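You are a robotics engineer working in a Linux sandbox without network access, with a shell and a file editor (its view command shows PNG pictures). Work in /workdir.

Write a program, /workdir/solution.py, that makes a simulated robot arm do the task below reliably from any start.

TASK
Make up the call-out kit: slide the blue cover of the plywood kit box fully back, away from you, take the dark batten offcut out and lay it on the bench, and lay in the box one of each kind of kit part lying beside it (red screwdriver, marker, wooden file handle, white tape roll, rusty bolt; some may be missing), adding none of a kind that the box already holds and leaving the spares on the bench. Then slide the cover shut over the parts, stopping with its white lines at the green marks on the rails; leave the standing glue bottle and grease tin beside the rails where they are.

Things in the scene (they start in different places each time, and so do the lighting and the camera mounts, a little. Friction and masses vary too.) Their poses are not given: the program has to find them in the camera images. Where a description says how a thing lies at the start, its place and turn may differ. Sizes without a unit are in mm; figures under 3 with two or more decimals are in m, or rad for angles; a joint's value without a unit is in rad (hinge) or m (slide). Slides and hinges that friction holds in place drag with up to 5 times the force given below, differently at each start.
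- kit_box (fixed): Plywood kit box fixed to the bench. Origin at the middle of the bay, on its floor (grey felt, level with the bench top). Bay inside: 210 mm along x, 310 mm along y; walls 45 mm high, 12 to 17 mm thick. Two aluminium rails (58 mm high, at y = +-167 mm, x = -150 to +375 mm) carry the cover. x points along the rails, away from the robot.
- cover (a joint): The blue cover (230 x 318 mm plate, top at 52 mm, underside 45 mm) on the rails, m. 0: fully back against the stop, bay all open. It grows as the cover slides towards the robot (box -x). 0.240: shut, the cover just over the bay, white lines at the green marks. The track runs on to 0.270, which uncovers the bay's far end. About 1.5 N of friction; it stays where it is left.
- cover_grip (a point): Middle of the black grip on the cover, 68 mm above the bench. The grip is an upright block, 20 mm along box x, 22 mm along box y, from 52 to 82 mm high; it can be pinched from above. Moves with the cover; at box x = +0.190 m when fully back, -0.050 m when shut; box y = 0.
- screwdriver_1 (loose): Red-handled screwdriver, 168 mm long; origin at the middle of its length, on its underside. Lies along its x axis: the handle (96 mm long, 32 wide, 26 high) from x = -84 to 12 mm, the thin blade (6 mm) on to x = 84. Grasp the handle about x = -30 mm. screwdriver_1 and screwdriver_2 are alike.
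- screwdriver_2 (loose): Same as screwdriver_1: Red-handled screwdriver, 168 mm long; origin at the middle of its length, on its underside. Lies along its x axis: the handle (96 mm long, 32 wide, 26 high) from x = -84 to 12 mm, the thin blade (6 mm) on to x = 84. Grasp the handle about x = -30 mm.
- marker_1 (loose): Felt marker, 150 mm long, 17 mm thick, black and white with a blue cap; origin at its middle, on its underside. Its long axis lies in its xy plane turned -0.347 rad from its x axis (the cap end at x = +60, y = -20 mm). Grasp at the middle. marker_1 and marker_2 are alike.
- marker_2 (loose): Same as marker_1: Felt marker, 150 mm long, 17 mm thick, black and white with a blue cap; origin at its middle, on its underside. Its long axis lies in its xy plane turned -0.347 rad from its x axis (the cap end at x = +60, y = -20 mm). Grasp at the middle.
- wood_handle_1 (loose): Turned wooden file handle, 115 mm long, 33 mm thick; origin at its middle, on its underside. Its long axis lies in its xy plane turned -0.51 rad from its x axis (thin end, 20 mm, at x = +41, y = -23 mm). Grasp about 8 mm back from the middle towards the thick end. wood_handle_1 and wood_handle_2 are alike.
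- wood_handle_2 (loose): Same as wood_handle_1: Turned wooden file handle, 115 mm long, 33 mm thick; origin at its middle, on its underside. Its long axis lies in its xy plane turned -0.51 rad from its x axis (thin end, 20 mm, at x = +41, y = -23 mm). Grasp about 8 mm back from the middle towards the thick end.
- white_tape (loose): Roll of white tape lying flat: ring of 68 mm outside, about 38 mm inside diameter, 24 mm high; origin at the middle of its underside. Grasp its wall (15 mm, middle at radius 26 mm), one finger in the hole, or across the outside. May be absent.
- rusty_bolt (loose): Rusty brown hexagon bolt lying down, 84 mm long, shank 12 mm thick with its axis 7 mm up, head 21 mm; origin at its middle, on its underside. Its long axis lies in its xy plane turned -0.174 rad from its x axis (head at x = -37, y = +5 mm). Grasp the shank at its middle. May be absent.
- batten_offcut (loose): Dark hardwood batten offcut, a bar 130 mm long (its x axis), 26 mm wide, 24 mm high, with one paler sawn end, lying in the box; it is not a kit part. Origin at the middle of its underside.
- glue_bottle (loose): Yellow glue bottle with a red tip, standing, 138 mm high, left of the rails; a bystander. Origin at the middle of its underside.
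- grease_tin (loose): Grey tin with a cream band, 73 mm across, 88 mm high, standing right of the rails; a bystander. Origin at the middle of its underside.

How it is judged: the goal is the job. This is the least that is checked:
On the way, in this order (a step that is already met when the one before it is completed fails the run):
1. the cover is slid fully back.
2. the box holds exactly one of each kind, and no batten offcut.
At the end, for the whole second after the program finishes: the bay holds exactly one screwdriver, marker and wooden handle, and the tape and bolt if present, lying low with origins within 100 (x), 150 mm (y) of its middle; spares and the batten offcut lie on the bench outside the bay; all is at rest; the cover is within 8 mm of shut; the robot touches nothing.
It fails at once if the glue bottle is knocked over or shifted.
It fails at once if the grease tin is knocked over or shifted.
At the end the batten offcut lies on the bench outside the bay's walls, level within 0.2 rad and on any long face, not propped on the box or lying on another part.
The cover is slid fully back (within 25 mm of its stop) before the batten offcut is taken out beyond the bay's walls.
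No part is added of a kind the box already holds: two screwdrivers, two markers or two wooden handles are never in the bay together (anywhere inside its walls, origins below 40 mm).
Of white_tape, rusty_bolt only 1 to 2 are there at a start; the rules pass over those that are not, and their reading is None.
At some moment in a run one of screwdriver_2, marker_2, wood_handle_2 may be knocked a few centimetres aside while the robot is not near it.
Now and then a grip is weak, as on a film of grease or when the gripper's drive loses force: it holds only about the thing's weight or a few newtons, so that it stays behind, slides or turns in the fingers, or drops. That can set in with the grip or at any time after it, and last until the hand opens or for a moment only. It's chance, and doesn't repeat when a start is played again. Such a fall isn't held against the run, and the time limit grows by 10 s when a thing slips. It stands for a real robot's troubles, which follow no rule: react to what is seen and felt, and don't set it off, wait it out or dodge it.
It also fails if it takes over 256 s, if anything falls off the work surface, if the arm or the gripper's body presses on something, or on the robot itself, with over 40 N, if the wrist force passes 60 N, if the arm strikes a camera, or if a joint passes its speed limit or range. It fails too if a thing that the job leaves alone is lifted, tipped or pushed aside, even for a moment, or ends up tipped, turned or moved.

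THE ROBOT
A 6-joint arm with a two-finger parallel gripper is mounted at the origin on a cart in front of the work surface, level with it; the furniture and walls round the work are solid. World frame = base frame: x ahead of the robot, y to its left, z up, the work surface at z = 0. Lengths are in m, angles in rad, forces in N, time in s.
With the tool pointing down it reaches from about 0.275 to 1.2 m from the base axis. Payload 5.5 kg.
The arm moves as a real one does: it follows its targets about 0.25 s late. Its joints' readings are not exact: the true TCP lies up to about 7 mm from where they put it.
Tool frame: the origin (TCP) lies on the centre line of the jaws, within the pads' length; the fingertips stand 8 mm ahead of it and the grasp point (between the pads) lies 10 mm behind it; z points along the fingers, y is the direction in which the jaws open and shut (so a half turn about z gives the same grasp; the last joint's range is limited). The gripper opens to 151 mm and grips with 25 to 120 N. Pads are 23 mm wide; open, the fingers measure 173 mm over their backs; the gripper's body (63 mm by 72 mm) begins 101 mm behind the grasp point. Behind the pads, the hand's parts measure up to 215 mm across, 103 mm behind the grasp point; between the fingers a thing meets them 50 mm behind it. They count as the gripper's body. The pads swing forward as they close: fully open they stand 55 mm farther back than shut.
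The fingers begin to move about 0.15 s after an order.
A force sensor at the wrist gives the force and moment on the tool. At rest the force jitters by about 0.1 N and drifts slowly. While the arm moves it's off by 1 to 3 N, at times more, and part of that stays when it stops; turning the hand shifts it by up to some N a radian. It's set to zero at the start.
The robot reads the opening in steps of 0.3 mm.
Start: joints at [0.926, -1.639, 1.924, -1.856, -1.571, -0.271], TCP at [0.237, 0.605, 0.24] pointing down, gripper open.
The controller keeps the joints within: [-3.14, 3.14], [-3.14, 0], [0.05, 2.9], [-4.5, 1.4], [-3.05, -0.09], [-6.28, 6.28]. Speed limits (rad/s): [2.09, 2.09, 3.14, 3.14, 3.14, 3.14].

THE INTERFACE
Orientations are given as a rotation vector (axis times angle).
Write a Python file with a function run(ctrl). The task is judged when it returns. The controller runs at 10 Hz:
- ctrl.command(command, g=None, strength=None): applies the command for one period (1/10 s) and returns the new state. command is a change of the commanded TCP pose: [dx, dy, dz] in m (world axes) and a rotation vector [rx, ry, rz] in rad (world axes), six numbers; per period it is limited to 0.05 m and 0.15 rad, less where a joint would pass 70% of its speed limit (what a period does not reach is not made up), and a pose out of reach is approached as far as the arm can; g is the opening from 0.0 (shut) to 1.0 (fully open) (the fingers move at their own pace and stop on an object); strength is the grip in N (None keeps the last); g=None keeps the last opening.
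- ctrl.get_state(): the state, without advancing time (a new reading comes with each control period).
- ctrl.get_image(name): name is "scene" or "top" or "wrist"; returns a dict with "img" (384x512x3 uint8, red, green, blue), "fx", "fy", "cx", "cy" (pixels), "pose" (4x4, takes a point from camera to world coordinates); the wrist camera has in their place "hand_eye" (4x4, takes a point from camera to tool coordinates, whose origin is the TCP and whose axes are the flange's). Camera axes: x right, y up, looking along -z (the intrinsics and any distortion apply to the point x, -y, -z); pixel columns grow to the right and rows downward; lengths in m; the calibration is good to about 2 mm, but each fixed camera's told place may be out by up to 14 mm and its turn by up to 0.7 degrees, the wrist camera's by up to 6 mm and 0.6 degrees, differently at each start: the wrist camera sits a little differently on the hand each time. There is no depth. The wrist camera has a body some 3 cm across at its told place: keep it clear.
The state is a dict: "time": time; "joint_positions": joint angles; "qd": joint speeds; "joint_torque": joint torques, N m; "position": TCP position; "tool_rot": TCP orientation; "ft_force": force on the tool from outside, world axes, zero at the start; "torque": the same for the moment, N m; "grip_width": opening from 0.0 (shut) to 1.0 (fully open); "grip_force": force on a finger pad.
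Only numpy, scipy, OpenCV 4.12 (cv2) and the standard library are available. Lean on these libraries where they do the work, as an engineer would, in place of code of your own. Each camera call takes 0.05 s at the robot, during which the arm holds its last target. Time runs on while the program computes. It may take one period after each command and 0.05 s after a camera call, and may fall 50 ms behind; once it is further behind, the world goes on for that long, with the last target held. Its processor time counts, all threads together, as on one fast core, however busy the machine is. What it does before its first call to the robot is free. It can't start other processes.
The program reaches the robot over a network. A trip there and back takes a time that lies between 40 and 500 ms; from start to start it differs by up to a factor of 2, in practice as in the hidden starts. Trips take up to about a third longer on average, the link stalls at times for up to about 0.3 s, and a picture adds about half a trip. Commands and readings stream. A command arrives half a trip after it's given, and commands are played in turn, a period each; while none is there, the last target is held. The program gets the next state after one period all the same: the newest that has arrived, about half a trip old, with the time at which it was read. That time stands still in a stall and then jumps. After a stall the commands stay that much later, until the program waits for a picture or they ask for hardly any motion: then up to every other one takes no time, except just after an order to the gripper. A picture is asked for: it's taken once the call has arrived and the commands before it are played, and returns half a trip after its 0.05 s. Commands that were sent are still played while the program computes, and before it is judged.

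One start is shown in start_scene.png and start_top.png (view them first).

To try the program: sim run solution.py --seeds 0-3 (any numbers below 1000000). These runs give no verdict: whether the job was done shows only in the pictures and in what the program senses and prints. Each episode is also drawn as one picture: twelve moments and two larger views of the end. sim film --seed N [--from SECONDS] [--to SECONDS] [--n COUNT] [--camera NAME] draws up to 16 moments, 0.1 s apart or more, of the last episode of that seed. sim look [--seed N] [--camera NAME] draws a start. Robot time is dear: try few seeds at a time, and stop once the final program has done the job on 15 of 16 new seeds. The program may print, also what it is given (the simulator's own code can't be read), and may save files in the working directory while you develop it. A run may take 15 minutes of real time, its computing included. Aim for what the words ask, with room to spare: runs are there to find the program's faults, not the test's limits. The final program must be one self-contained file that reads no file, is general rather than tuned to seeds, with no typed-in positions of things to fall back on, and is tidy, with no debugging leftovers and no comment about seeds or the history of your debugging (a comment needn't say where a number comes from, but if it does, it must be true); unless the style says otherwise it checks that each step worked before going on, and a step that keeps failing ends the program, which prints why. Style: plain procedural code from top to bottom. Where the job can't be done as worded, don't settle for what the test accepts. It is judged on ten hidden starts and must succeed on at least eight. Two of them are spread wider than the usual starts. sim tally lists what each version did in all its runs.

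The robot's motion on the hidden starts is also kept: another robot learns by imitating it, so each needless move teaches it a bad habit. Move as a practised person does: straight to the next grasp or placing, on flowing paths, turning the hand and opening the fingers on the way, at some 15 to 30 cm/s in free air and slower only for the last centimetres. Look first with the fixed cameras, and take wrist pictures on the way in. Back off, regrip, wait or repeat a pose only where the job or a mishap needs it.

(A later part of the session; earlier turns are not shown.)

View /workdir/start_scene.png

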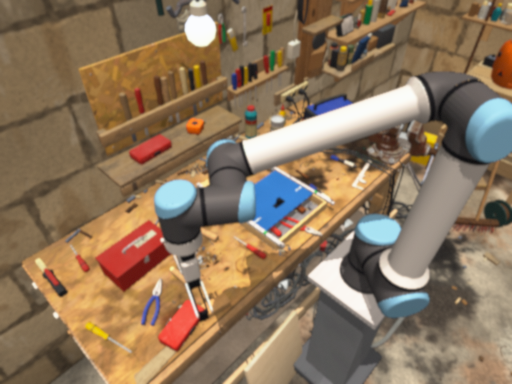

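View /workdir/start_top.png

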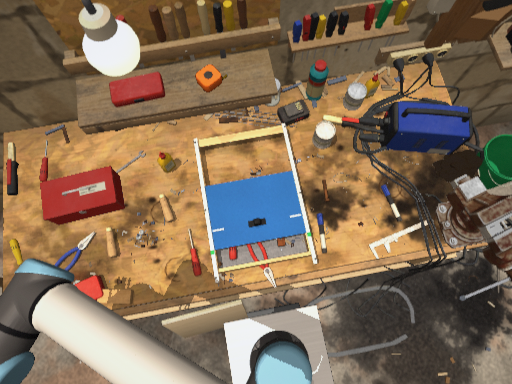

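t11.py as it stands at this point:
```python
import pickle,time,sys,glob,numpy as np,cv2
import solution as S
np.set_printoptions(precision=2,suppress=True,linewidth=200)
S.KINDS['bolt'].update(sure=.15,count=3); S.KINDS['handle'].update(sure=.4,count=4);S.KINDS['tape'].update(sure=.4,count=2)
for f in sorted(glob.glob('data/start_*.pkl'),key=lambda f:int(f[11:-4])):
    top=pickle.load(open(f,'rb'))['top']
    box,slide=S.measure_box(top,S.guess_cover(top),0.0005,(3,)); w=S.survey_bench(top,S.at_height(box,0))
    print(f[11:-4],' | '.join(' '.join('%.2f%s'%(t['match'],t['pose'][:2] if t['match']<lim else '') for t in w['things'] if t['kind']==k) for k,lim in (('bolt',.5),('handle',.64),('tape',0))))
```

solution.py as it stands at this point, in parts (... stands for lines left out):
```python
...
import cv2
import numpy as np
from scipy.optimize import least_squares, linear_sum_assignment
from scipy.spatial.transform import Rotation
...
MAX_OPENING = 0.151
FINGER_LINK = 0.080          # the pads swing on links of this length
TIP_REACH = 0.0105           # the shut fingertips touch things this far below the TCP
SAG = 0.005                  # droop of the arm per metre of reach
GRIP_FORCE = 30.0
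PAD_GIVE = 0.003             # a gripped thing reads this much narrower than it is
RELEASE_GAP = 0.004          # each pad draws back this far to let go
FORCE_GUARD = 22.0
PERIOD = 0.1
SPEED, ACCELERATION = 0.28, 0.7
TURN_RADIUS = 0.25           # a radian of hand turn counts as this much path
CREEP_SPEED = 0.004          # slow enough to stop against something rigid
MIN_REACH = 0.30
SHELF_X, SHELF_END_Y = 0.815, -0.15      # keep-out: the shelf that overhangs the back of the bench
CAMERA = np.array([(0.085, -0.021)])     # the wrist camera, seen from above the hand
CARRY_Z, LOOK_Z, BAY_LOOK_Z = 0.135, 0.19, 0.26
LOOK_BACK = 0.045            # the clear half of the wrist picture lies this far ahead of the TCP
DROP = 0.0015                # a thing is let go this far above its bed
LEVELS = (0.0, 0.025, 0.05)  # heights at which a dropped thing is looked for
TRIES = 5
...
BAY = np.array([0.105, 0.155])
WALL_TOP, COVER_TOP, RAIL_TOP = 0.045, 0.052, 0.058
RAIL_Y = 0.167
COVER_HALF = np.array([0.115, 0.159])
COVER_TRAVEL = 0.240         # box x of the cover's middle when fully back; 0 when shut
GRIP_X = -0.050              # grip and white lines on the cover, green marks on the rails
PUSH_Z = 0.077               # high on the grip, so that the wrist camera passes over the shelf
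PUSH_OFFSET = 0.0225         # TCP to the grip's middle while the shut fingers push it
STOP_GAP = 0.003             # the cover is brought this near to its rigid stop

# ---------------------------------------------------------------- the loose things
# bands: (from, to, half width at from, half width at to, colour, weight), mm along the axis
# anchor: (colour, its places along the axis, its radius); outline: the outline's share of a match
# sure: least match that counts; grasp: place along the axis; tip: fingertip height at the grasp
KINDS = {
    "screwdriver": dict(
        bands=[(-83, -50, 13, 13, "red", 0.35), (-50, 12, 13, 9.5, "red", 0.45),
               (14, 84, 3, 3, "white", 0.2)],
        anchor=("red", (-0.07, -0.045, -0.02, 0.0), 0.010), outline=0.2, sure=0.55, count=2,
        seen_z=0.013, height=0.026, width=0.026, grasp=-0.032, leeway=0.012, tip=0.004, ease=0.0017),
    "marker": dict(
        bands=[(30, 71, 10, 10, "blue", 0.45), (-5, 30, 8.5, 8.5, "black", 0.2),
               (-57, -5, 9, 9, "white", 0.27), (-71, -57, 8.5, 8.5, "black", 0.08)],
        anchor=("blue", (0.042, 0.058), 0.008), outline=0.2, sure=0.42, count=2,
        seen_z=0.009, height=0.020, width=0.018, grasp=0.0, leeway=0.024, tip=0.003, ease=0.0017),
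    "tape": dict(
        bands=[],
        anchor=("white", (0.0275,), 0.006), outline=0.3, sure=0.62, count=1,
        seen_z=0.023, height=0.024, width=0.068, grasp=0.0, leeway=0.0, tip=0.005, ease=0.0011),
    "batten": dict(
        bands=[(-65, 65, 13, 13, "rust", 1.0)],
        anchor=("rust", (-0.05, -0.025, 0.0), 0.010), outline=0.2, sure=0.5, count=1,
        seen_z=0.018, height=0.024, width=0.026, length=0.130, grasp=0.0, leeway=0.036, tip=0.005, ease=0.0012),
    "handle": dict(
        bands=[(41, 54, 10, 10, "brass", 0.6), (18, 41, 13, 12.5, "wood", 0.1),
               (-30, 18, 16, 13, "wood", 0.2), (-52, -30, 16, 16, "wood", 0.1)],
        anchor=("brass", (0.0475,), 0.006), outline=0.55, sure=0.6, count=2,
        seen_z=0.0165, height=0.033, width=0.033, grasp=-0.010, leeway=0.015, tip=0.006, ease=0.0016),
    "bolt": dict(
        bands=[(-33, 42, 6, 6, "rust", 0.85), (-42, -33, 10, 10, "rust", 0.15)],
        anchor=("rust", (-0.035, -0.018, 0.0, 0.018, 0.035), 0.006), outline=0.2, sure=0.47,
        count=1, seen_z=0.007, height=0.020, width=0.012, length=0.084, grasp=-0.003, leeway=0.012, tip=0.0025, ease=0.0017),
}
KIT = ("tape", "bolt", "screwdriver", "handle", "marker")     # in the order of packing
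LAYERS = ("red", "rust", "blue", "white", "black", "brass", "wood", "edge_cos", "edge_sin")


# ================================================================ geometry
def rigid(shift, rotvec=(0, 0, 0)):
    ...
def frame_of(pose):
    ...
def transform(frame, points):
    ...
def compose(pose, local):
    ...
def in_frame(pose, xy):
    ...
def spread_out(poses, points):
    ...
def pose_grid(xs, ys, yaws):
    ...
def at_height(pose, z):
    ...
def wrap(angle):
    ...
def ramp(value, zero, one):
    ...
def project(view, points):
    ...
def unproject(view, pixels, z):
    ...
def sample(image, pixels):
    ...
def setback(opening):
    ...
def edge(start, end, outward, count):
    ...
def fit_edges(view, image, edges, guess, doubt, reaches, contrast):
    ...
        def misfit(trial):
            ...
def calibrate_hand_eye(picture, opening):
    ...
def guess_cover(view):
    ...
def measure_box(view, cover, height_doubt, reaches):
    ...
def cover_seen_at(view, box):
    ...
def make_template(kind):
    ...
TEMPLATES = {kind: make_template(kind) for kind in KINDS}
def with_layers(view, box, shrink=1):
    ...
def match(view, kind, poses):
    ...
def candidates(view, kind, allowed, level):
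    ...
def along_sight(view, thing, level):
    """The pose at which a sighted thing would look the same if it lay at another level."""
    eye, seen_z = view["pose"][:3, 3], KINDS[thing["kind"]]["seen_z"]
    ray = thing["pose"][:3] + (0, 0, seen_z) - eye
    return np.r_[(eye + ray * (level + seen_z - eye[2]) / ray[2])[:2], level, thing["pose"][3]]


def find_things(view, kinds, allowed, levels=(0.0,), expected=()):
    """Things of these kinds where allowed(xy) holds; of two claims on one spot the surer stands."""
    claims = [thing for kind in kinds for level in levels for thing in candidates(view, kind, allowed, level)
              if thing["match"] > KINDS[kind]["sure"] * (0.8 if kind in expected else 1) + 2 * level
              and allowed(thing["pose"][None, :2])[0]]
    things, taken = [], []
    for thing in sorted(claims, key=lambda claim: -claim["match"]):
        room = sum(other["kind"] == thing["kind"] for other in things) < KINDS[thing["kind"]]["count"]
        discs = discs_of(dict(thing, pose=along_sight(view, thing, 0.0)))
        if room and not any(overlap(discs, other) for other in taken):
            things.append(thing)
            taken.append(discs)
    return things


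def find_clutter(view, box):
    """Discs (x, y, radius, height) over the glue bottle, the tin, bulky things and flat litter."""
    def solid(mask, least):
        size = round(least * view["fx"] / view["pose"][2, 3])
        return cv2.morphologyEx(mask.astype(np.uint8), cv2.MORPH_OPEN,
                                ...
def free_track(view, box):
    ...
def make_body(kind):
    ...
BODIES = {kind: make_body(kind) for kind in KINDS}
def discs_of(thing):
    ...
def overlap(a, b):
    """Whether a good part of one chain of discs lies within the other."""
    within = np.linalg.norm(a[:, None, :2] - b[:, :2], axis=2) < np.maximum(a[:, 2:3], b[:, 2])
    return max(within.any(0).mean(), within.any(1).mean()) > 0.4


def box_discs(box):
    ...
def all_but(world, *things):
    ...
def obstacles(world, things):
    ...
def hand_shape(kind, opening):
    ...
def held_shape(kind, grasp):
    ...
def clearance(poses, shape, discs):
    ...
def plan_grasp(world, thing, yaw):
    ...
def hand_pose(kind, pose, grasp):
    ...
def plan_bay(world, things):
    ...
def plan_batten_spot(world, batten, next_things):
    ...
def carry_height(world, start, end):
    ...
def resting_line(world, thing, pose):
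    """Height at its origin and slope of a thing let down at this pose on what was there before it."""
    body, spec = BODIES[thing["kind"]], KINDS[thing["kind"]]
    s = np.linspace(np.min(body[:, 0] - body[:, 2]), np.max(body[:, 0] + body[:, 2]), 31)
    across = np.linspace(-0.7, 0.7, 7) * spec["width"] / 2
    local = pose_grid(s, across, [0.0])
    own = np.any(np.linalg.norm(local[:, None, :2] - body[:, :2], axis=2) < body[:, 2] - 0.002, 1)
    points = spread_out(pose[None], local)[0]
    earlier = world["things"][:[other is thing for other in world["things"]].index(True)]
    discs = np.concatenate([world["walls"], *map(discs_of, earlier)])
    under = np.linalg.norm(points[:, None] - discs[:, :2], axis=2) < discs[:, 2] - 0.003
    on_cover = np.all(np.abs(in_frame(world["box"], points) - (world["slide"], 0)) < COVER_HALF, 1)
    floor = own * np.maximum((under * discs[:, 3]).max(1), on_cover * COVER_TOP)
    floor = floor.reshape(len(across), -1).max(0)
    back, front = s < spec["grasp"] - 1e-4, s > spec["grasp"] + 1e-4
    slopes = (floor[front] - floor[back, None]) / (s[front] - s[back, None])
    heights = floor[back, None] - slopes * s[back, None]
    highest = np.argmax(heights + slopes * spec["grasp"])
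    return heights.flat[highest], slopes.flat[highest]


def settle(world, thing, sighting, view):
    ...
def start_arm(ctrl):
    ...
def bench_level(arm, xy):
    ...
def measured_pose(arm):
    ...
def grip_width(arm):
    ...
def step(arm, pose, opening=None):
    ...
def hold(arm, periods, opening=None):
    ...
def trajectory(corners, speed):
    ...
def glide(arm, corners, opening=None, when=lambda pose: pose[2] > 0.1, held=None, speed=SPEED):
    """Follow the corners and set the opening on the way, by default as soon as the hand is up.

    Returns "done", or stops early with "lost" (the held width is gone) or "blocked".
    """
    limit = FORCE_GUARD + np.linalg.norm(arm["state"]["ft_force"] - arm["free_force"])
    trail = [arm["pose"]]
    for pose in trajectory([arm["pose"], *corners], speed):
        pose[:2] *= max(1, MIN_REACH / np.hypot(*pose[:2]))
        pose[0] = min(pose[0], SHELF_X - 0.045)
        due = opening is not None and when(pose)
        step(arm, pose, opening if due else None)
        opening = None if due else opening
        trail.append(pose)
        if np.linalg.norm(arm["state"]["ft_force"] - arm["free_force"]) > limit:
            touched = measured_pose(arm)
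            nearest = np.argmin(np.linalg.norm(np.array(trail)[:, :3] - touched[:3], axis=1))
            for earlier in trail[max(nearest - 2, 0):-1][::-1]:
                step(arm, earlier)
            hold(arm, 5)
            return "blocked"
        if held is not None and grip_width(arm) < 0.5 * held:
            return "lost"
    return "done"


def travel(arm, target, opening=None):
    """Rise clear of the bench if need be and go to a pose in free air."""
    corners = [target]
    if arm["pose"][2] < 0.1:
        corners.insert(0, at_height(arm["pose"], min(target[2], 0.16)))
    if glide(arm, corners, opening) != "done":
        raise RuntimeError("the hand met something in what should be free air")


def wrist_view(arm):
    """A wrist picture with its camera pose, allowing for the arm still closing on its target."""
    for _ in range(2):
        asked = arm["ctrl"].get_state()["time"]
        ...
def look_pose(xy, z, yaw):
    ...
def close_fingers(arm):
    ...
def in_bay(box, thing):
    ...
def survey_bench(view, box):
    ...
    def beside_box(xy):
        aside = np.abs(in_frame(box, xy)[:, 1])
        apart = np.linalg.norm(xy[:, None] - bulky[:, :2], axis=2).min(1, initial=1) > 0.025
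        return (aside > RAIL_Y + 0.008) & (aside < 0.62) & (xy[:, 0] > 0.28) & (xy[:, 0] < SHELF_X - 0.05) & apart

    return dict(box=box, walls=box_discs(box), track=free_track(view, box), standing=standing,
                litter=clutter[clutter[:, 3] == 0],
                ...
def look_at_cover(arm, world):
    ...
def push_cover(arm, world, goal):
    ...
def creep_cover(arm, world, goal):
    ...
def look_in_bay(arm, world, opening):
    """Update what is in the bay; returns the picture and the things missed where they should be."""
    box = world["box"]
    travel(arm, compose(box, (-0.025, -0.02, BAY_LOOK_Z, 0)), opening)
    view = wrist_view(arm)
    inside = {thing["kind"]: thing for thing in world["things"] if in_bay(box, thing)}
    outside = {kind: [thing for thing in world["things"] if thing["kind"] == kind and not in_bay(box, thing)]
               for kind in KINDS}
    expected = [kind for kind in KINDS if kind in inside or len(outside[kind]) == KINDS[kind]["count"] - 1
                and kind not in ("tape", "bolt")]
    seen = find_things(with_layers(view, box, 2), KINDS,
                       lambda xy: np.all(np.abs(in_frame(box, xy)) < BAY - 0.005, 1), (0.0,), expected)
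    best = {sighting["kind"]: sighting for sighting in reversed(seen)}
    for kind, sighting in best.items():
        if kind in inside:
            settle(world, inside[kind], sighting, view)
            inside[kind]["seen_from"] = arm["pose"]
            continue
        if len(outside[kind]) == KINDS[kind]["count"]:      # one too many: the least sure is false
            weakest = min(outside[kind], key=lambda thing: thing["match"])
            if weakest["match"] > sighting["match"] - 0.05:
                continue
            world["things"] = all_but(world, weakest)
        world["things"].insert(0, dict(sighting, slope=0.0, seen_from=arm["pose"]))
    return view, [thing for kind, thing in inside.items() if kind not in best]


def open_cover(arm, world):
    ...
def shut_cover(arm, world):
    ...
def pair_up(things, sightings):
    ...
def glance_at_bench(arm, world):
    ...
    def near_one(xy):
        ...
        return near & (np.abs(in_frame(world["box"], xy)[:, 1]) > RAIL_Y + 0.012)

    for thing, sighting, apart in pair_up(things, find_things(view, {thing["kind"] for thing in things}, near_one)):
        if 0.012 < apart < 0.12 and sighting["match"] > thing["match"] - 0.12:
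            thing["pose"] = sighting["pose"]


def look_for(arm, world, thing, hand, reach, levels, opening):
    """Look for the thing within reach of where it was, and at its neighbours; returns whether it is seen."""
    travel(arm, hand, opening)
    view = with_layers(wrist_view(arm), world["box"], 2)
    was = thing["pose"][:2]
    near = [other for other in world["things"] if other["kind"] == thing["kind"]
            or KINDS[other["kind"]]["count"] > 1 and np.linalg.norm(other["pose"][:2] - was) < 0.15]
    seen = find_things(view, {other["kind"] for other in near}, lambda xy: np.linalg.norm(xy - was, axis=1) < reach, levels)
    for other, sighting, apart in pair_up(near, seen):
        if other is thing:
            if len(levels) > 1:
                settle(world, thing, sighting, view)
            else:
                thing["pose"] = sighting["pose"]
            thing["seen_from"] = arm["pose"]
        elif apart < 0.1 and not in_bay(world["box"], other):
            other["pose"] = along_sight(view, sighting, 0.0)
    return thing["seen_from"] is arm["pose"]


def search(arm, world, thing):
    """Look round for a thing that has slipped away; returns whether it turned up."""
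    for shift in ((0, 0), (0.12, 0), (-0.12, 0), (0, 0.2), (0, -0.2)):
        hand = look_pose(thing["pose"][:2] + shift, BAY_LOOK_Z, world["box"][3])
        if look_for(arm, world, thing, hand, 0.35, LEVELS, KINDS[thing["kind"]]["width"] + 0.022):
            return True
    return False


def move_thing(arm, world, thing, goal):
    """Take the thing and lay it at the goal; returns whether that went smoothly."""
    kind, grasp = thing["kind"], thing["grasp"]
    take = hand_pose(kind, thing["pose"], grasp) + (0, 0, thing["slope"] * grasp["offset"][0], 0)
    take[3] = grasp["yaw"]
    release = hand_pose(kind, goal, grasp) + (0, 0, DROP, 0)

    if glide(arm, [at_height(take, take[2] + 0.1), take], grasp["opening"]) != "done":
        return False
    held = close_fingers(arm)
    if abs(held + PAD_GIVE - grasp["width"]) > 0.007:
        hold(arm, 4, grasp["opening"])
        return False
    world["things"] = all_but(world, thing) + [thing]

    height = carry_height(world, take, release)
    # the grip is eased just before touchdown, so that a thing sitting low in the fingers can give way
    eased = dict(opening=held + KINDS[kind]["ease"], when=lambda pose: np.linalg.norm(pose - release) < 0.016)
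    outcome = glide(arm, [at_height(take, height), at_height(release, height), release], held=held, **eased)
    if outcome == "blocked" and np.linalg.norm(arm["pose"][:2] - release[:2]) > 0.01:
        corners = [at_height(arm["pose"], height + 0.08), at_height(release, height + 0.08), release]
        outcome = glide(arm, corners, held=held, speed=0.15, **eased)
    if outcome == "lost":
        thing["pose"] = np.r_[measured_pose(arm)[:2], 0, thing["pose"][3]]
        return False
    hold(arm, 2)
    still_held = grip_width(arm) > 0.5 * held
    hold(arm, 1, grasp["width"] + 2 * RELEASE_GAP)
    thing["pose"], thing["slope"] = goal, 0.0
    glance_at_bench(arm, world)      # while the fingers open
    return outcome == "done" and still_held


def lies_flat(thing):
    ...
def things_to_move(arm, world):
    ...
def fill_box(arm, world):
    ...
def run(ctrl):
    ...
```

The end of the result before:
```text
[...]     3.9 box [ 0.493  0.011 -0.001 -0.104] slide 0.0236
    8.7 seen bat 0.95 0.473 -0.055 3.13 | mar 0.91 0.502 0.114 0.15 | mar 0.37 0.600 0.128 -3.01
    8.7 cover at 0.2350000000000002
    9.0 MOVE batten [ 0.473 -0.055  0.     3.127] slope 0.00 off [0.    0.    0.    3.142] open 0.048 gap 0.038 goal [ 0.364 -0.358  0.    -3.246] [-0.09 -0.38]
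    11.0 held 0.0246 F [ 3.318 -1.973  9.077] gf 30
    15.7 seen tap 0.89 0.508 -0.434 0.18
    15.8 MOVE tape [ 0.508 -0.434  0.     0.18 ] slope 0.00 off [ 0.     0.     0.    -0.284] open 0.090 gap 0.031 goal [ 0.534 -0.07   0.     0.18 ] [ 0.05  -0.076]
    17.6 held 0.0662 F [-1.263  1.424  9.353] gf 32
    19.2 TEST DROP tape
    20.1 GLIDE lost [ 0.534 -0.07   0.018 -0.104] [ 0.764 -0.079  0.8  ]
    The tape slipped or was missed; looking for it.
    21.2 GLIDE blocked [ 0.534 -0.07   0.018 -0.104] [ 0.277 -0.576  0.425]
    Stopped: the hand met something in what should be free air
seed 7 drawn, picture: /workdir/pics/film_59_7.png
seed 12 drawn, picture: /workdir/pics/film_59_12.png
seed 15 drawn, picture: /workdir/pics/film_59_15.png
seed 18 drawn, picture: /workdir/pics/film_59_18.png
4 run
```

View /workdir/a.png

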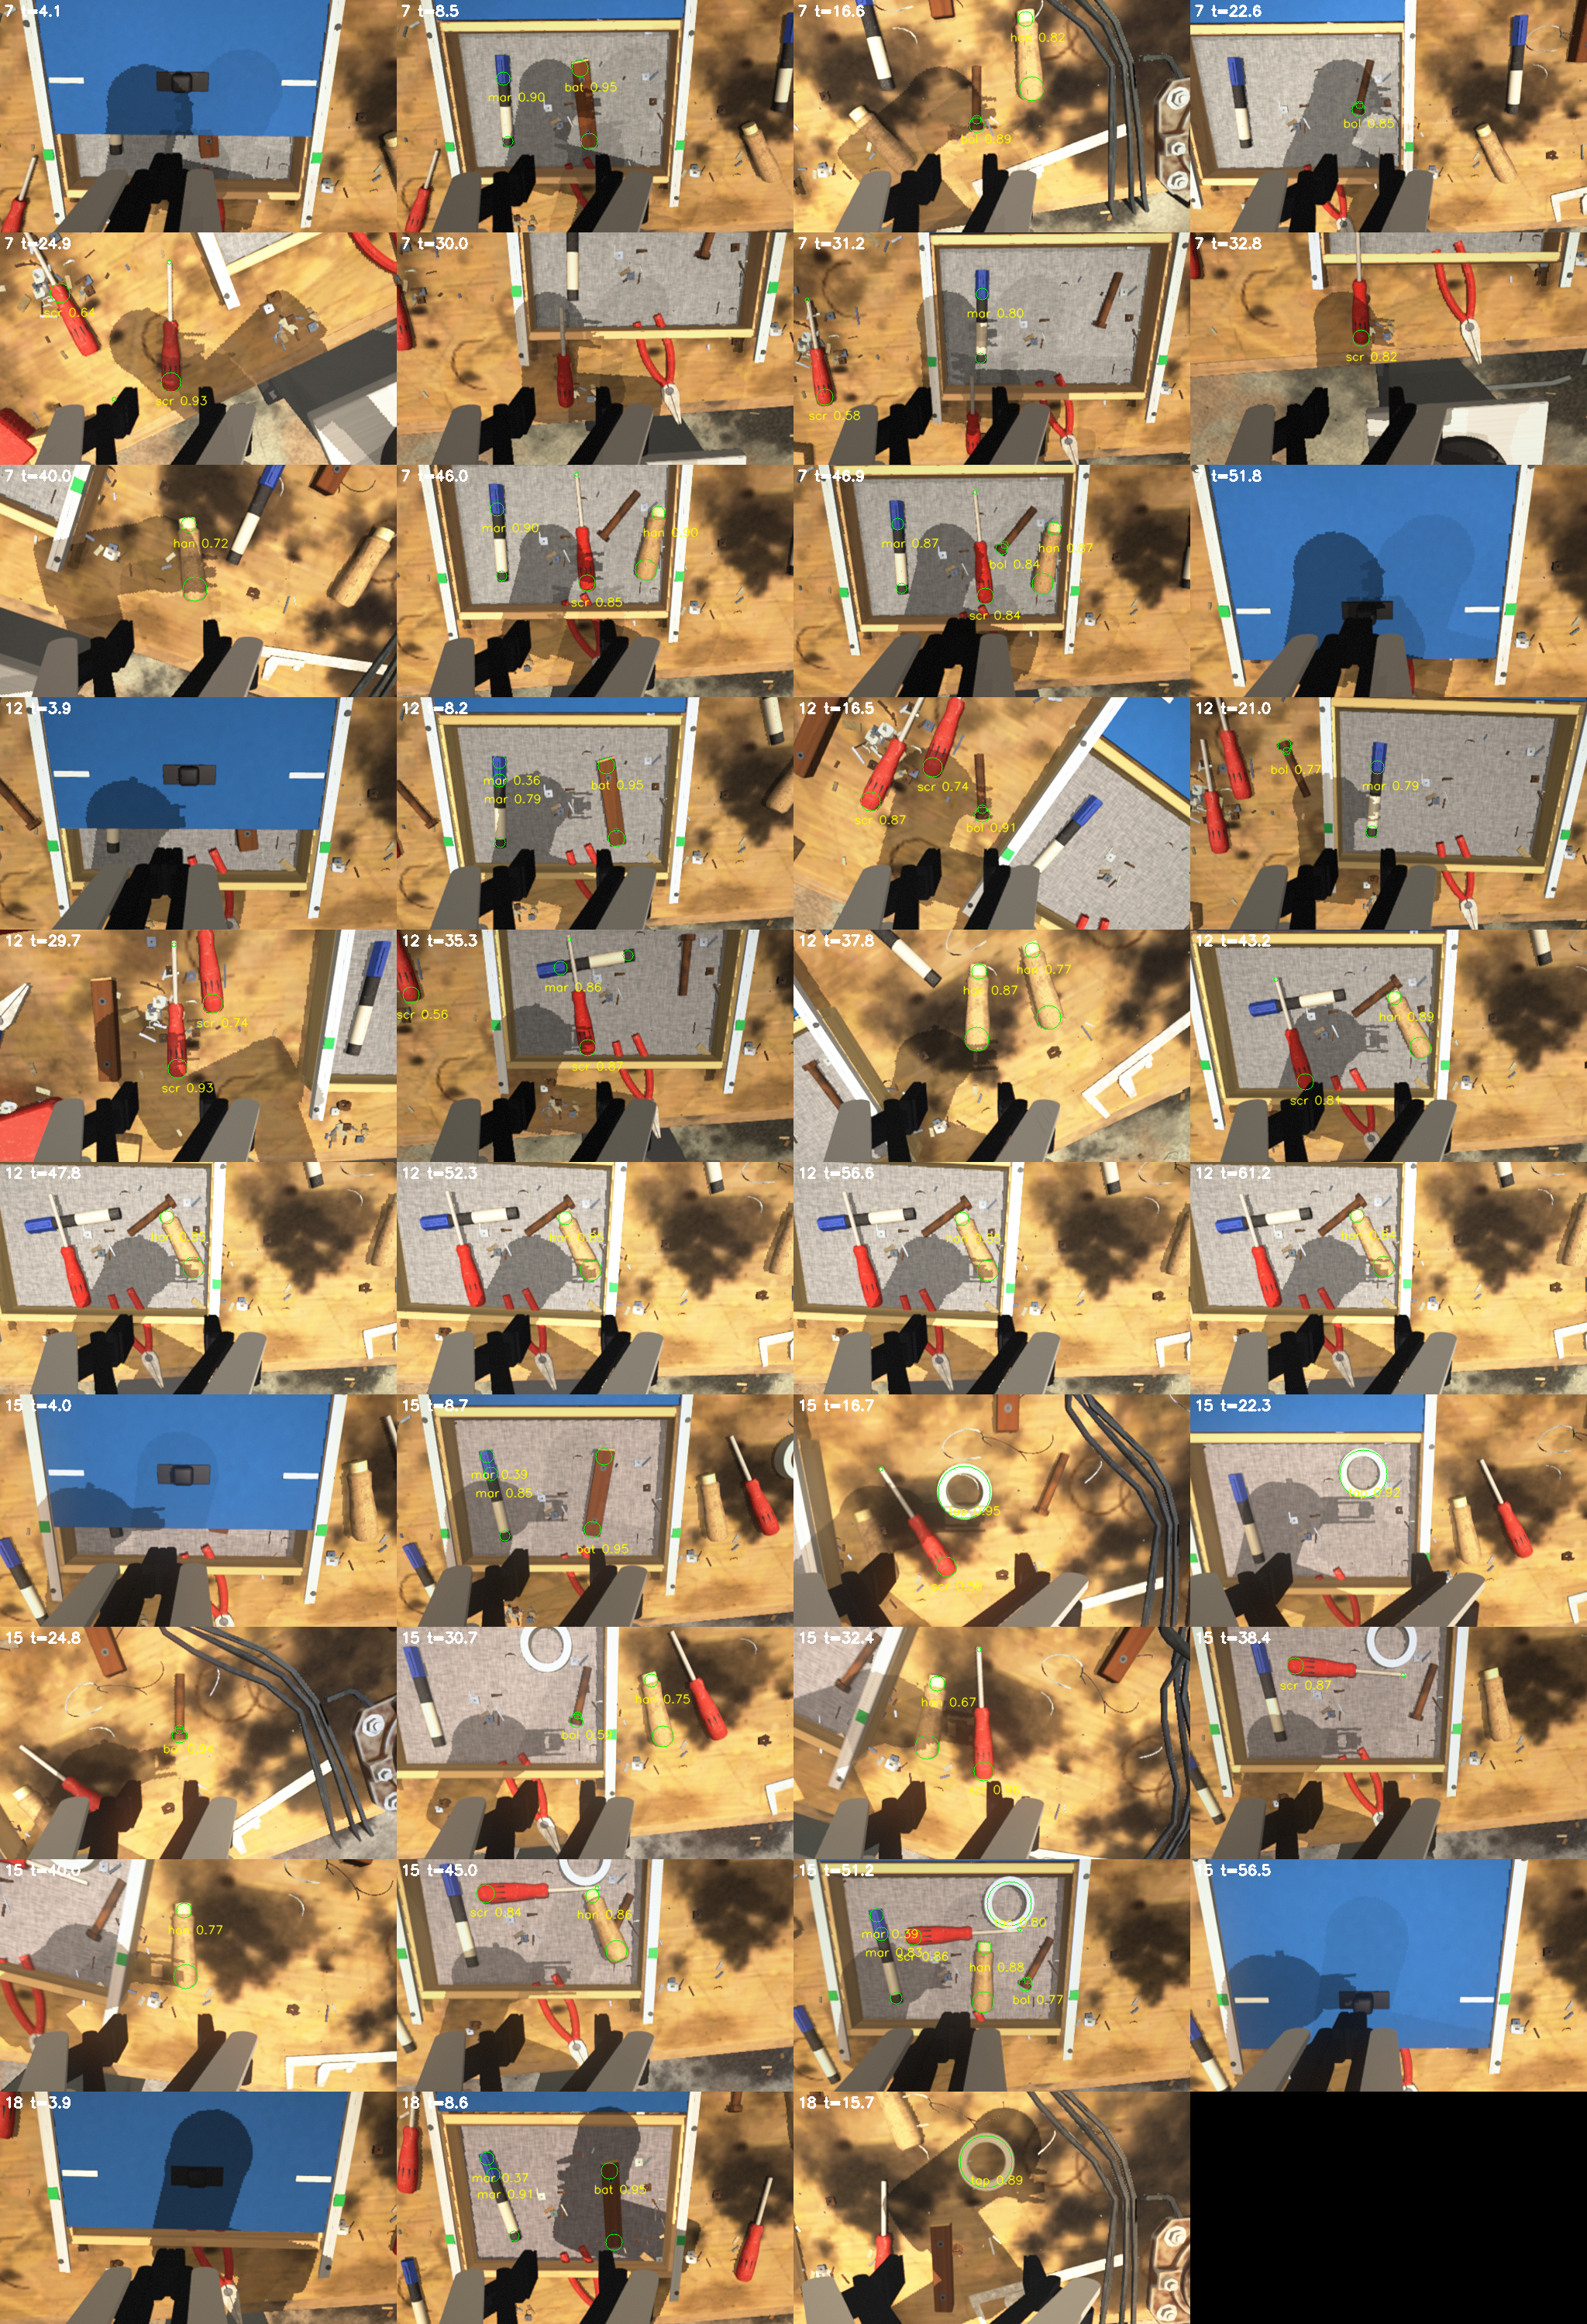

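```bash
cd /workdir && cp solution.py v4.py && cat ed.py && cat > e1.py <<'EOF'
from ed import *
sub('''# bands: (from, to, half width at from, half width at to, colour, weight), mm along the axis
# anchor: (colour, its places along the axis, its radius); outline: the outline's share of a match
# sure: least match that counts; grasp: place along the axis; tip: fingertip height at the grasp
''','''# bands: (from, to, half width at from, half width at to, colour, weight), in mm along the axis
# anchor: (colour, its places along the axis, its radius); outline: the outline's share of a match
# sure: least match that counts; count: how many there can be; seen_z: height of what the cameras see
# width: at the grasp; length: given where the thing may also be taken end to end
# grasp: best place along the axis; leeway: how far from there; tip: fingertip height at the grasp
# ease: how far the opening is eased for touchdown
''')
sub('''        seen_z=0.013, height=0.026, width=0.026, grasp=-0.032, leeway=0.012, tip=0.004, ease=0.0017),''',
'''        seen_z=0.013, height=0.026, width=0.026,
        grasp=-0.032, leeway=0.012, tip=0.004, ease=0.0017),''')
sub('''sure=0.42, count=2,
        seen_z=0.009, height=0.020, width=0.018, grasp=0.0,''','''sure=0.5, count=2,
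        seen_z=0.009, height=0.020, width=0.018,
        grasp=0.0,''')
sub('''width=0.068, grasp=0.0,''','''width=0.068,
        grasp=0.0,''')
sub('''length=0.130, grasp=0.0,''','''length=0.130,
        grasp=0.0,''')
sub('''width=0.033, grasp=-0.010,''','''width=0.033,
        grasp=-0.010,''')
sub('''sure=0.47,
        count=1, seen_z=0.007, height=0.020, width=0.012, length=0.084, grasp=-0.003,''','''sure=0.47, count=1,
        seen_z=0.007, height=0.020, width=0.012, length=0.084,
        grasp=-0.003,''')
replace_def('find_things','''def find_things(view, kinds, allowed, levels=(0.0,), expected=()):
    """Things of these kinds where allowed(xy) holds; of two claims on one spot the surer stands."""
    claims = [thing for kind in kinds for level in levels for thing in candidates(view, kind, allowed, level)
              if thing["match"] > KINDS[kind]["sure"] * (0.8 if kind in expected else 1) + 2 * level
              and allowed(thing["pose"][None, :2])[0]]
    things, taken = [], []
    for thing in sorted(claims, key=lambda claim: -claim["match"]):
        alike = [other["kind"] == thing["kind"] for other in things]
        discs = discs_of(dict(thing, pose=along_sight(view, thing, 0.0)))
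        apart = all(overlap(discs, other) < (0.2 if same else 0.4) for other, same in zip(taken, alike))
        if apart and sum(alike) < KINDS[thing["kind"]]["count"]:
            things.append(thing)
            taken.append(discs)
    return things
''')
sub('''    """Whether a good part of one chain of discs lies within the other."""''','''    """The share of one chain of discs that lies within the other."""''')
sub('''within.any(1).mean()) > 0.4''','''within.any(1).mean())''')
sub('''    discs = np.concatenate([world["walls"], *map(discs_of, earlier)])
''','''    discs = np.concatenate([world["walls"], *map(discs_of, [] if thing.get("felt_low") else earlier)])
''')
sub('''        if held is not None and grip_width(arm) < 0.5 * held:
            return "lost"
''','''        if held is not None and grip_width(arm) < max(0.5 * held, held - 0.015):
            while arm["pose"][2] < 0.1:      # at once, or the fingers may come down on what fell
                step(arm, arm["pose"] + (0, 0, 0.04, 0))
            return "lost"
''')
replace_def('travel','''def travel(arm, target, opening=None):
    """Rise clear of the bench if need be and go to a pose in free air; if stopped, try a higher way."""
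    rise = [at_height(arm["pose"], min(target[2], 0.16))] if arm["pose"][2] < 0.1 else []
    if glide(arm, [*rise, target], opening) == "done":
        return
    if glide(arm, [at_height(arm["pose"], max(arm["pose"][2], target[2]) + 0.05), target], opening) != "done":
        raise RuntimeError("the hand met something in what should be free air")
''')
sub('''    for kind, sighting in best.items():
        if kind in inside:
            settle(world, inside[kind], sighting, view)
            inside[kind]["seen_from"] = arm["pose"]
            continue
        if len''','''    for kind, thing in inside.items():
        if kind in best:
            settle(world, thing, best[kind], view)
            thing["seen_from"] = arm["pose"]
    for kind, sighting in best.items():
        if kind in inside:
            continue
        if len''')
replace_def('look_for','''def look_for(arm, world, thing, hand, reach, levels, opening):
    """Look for the thing within reach of where it was, and at its neighbours; returns whether it is seen."""
    travel(arm, hand, opening)
    box, was = world["box"], thing["pose"][:2]
    view = with_layers(wrist_view(arm), box, 2)
    near = [other for other in world["things"]
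            if other["kind"] == thing["kind"] or np.linalg.norm(other["pose"][:2] - was) < reach + 0.02]
    seen = find_things(view, {other["kind"] for other in near},
                       lambda xy: np.linalg.norm(xy - was, axis=1) < reach, levels)
    found = None
    for other, sighting, apart in pair_up(near, seen):
        if other is thing:
            found = sighting
        elif apart < 0.1 and sighting["match"] > 0.7 and in_bay(box, other) == in_bay(box, sighting):
            other["pose"] = along_sight(view, sighting, other["pose"][2])
    if found is None:
        return False
    if len(levels) > 1:
        settle(world, thing, found, view)
    else:
        thing["pose"] = found["pose"]
    thing["seen_from"] = arm["pose"]
    return True
''')
sub('''    if abs(held + PAD_GIVE - grasp["width"]) > 0.007:
''','''    thing["felt_low"] = held + PAD_GIVE < grasp["width"] - 0.007      # then it is not up on another part
    if abs(held + PAD_GIVE - grasp["width"]) > 0.007:
''')
EOF
python3 e1.py && python3 t13.py && python3 t11.py | tail -30; awk 'length>116{print FILENAME": "FNR": "length}' solution.py
```

```text
import re
def replace_def(name,new,path='solution.py'):
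    s=open(path).read()
    m=re.search(r'^def %s\(.*?(?=\n\n\n|\Z)'%name,s,re.S|re.M); assert m,name
    open(path,'w').write(s[:m.start()]+new.strip('\n')+('\n' if m.end()==len(s) else '')+s[m.end():])
def sub(a,b,path='solution.py',n=1):
    s=open(path).read(); assert s.count(a)>=1 and (n==0 or s.count(a)==n),(a,s.count(a)); open(path,'w').write(s.replace(a,b))
batten 18 low [(0.94, '3', 8), (0.95, '1', 7), (0.95, '12', 8), (0.95, '15', 9), (0.95, '18', 9)] 
   other []
screwdriver 43 low [(0.59, '15', 17), (0.64, '7', 25), (0.74, '12', 16), (0.74, '12', 30), (0.74, '5', 52)] 
   other [(0.63, '8', 35, ''), (0.36, '7', 33, '')]
tape 22 low [(0.69, '3', 47), (0.71, '8', 49), (0.77, '5', 52), (0.79, '14', 16), (0.79, '6', 48)] 
   other [(0.87, '1', 47, 'bay'), (0.36, '5', 52, 'bay')]
bolt 31 low [(0.59, '15', 31), (0.71, '14', 24), (0.74, '14', 44), (0.77, '12', 21), (0.77, '15', 51)] 
   other [(0.77, '1', 47, 'bay'), (0.38, '15', 25, ''), (0.38, '15', 25, '')]
marker 48 low [(0, '12', 8), (0, '15', 9), (0, '15', 51), (0, '18', 9), (0.66, '3', 47)] 
   other []
handle 47 low [(0.67, '15', 32), (0.7, '14', 44), (0.72, '7', 40), (0.73, '5', 45), (0.74, '10', 13)] 
   other [(0.59, '7', 46, ''), (0.53, '12', 43, ''), (0.5, '6', 41, ''), (0.49, '15', 31, ''), (0.47, '23', 8, 'bay')]
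0 0.84 0.29[0.5  0.39] | 0.87 0.76 0.41[ 0.48 -0.19] 0.40[0.68 0.29] | 0.51
1 0.77 0.31[0.39 0.64] 0.24[0.56 0.37] | 0.77 0.76 0.50[ 0.56 -0.49] 0.46[0.71 0.35] | 0.85 0.49
2 0.80 0.31[0.47 0.39] 0.27[ 0.37 -0.37] | 0.75 0.72 0.42[ 0.57 -0.52] | 0.54 0.42
3 0.85 | 0.74 0.43[0.75 0.3 ] 0.43[0.45 0.34] | 0.87 0.55
4 0.20[ 0.37 -0.28] | 0.73 0.66 0.40[0.61 0.31] | 0.95 0.53
5 0.81 0.23[ 0.38 -0.29] | 0.82 0.74 0.44[0.62 0.31] 0.42[0.75 0.27] | 0.93
6 0.65 | 0.79 0.69 0.52[ 0.62 -0.3 ] 0.45[0.68 0.36] | 0.87 0.53
7 0.81 0.25[0.35 0.31] | 0.84 0.77 0.49[0.76 0.35] 0.45[ 0.45 -0.21] | 0.52 0.48
8 0.85 | 0.76 0.45[0.5  0.59] 0.43[0.71 0.36] 0.43[ 0.39 -0.41] | 0.88 0.51
9 0.85 0.31[ 0.4  -0.37] | 0.77 0.74 0.50[ 0.4 -0.3] | 0.88 0.53
10 0.80 | 0.68 0.46[ 0.3  -0.59] 0.43[0.5 0.6] 0.41[ 0.54 -0.53] | 0.51 0.49
11 0.80 0.23[ 0.35 -0.6 ] 0.21[ 0.65 -0.35] | 0.77 0.69 0.44[0.74 0.36] | 0.91 0.49
12 0.85 0.26[0.44 0.37] | 0.82 0.72 0.43[0.7  0.31] 0.41[0.48 0.48] | 0.50
13 0.23[ 0.4  -0.49] 0.18[ 0.5  -0.48] 0.18[0.36 0.5 ] | 0.80 0.75 | 0.87 0.51
14 0.83 0.29[0.45 0.4 ] 0.26[0.58 0.36] | 0.82 0.77 | 0.92 0.52
15 0.80 0.26[0.46 0.4 ] | 0.82 0.77 0.43[0.75 0.23] | 0.89 0.52
16 0.23[0.58 0.35] 0.22[0.55 0.34] 0.21[0.58 0.32] | 0.73 0.42[ 0.65 -0.35] 0.40[0.47 0.46] | 0.91
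17 0.82 | 0.82 0.46[0.48 0.6 ] 0.44[0.73 0.27] 0.40[0.46 0.48] | 0.51
18 0.83 0.23[0.5  0.36] 0.22[0.37 0.33] | 0.71 0.69 0.50[0.63 0.2 ] 0.48[ 0.3  -0.58] | 0.88 0.51
19 0.82 0.24[ 0.72 -0.18] 0.21[ 0.42 -0.32] | 0.74 0.72 0.42[0.48 0.49] | 0.52 0.51
20 0.32[0.43 0.4 ] 0.30[0.44 0.37] 0.27[0.34 0.26] | 0.78 0.44[ 0.51 -0.21] 0.42[0.73 0.26] | 0.91 0.54
21 0.73 0.39[ 0.4  -0.36] | 0.82 0.43[0.49 0.49] 0.43[0.61 0.3 ] 0.42[0.72 0.37] | 0.87 0.53
22 0.81 | 0.77 0.75 0.49[0.76 0.34] | 0.94 0.54
23 0.79 0.26[ 0.4  -0.37] 0.23[0.36 0.48] | 0.83 0.76 0.44[ 0.3 -0.6] 0.41[0.5  0.59] | 0.93 0.53
solution.py: 347: 117
solution.py: 1046: 118
```

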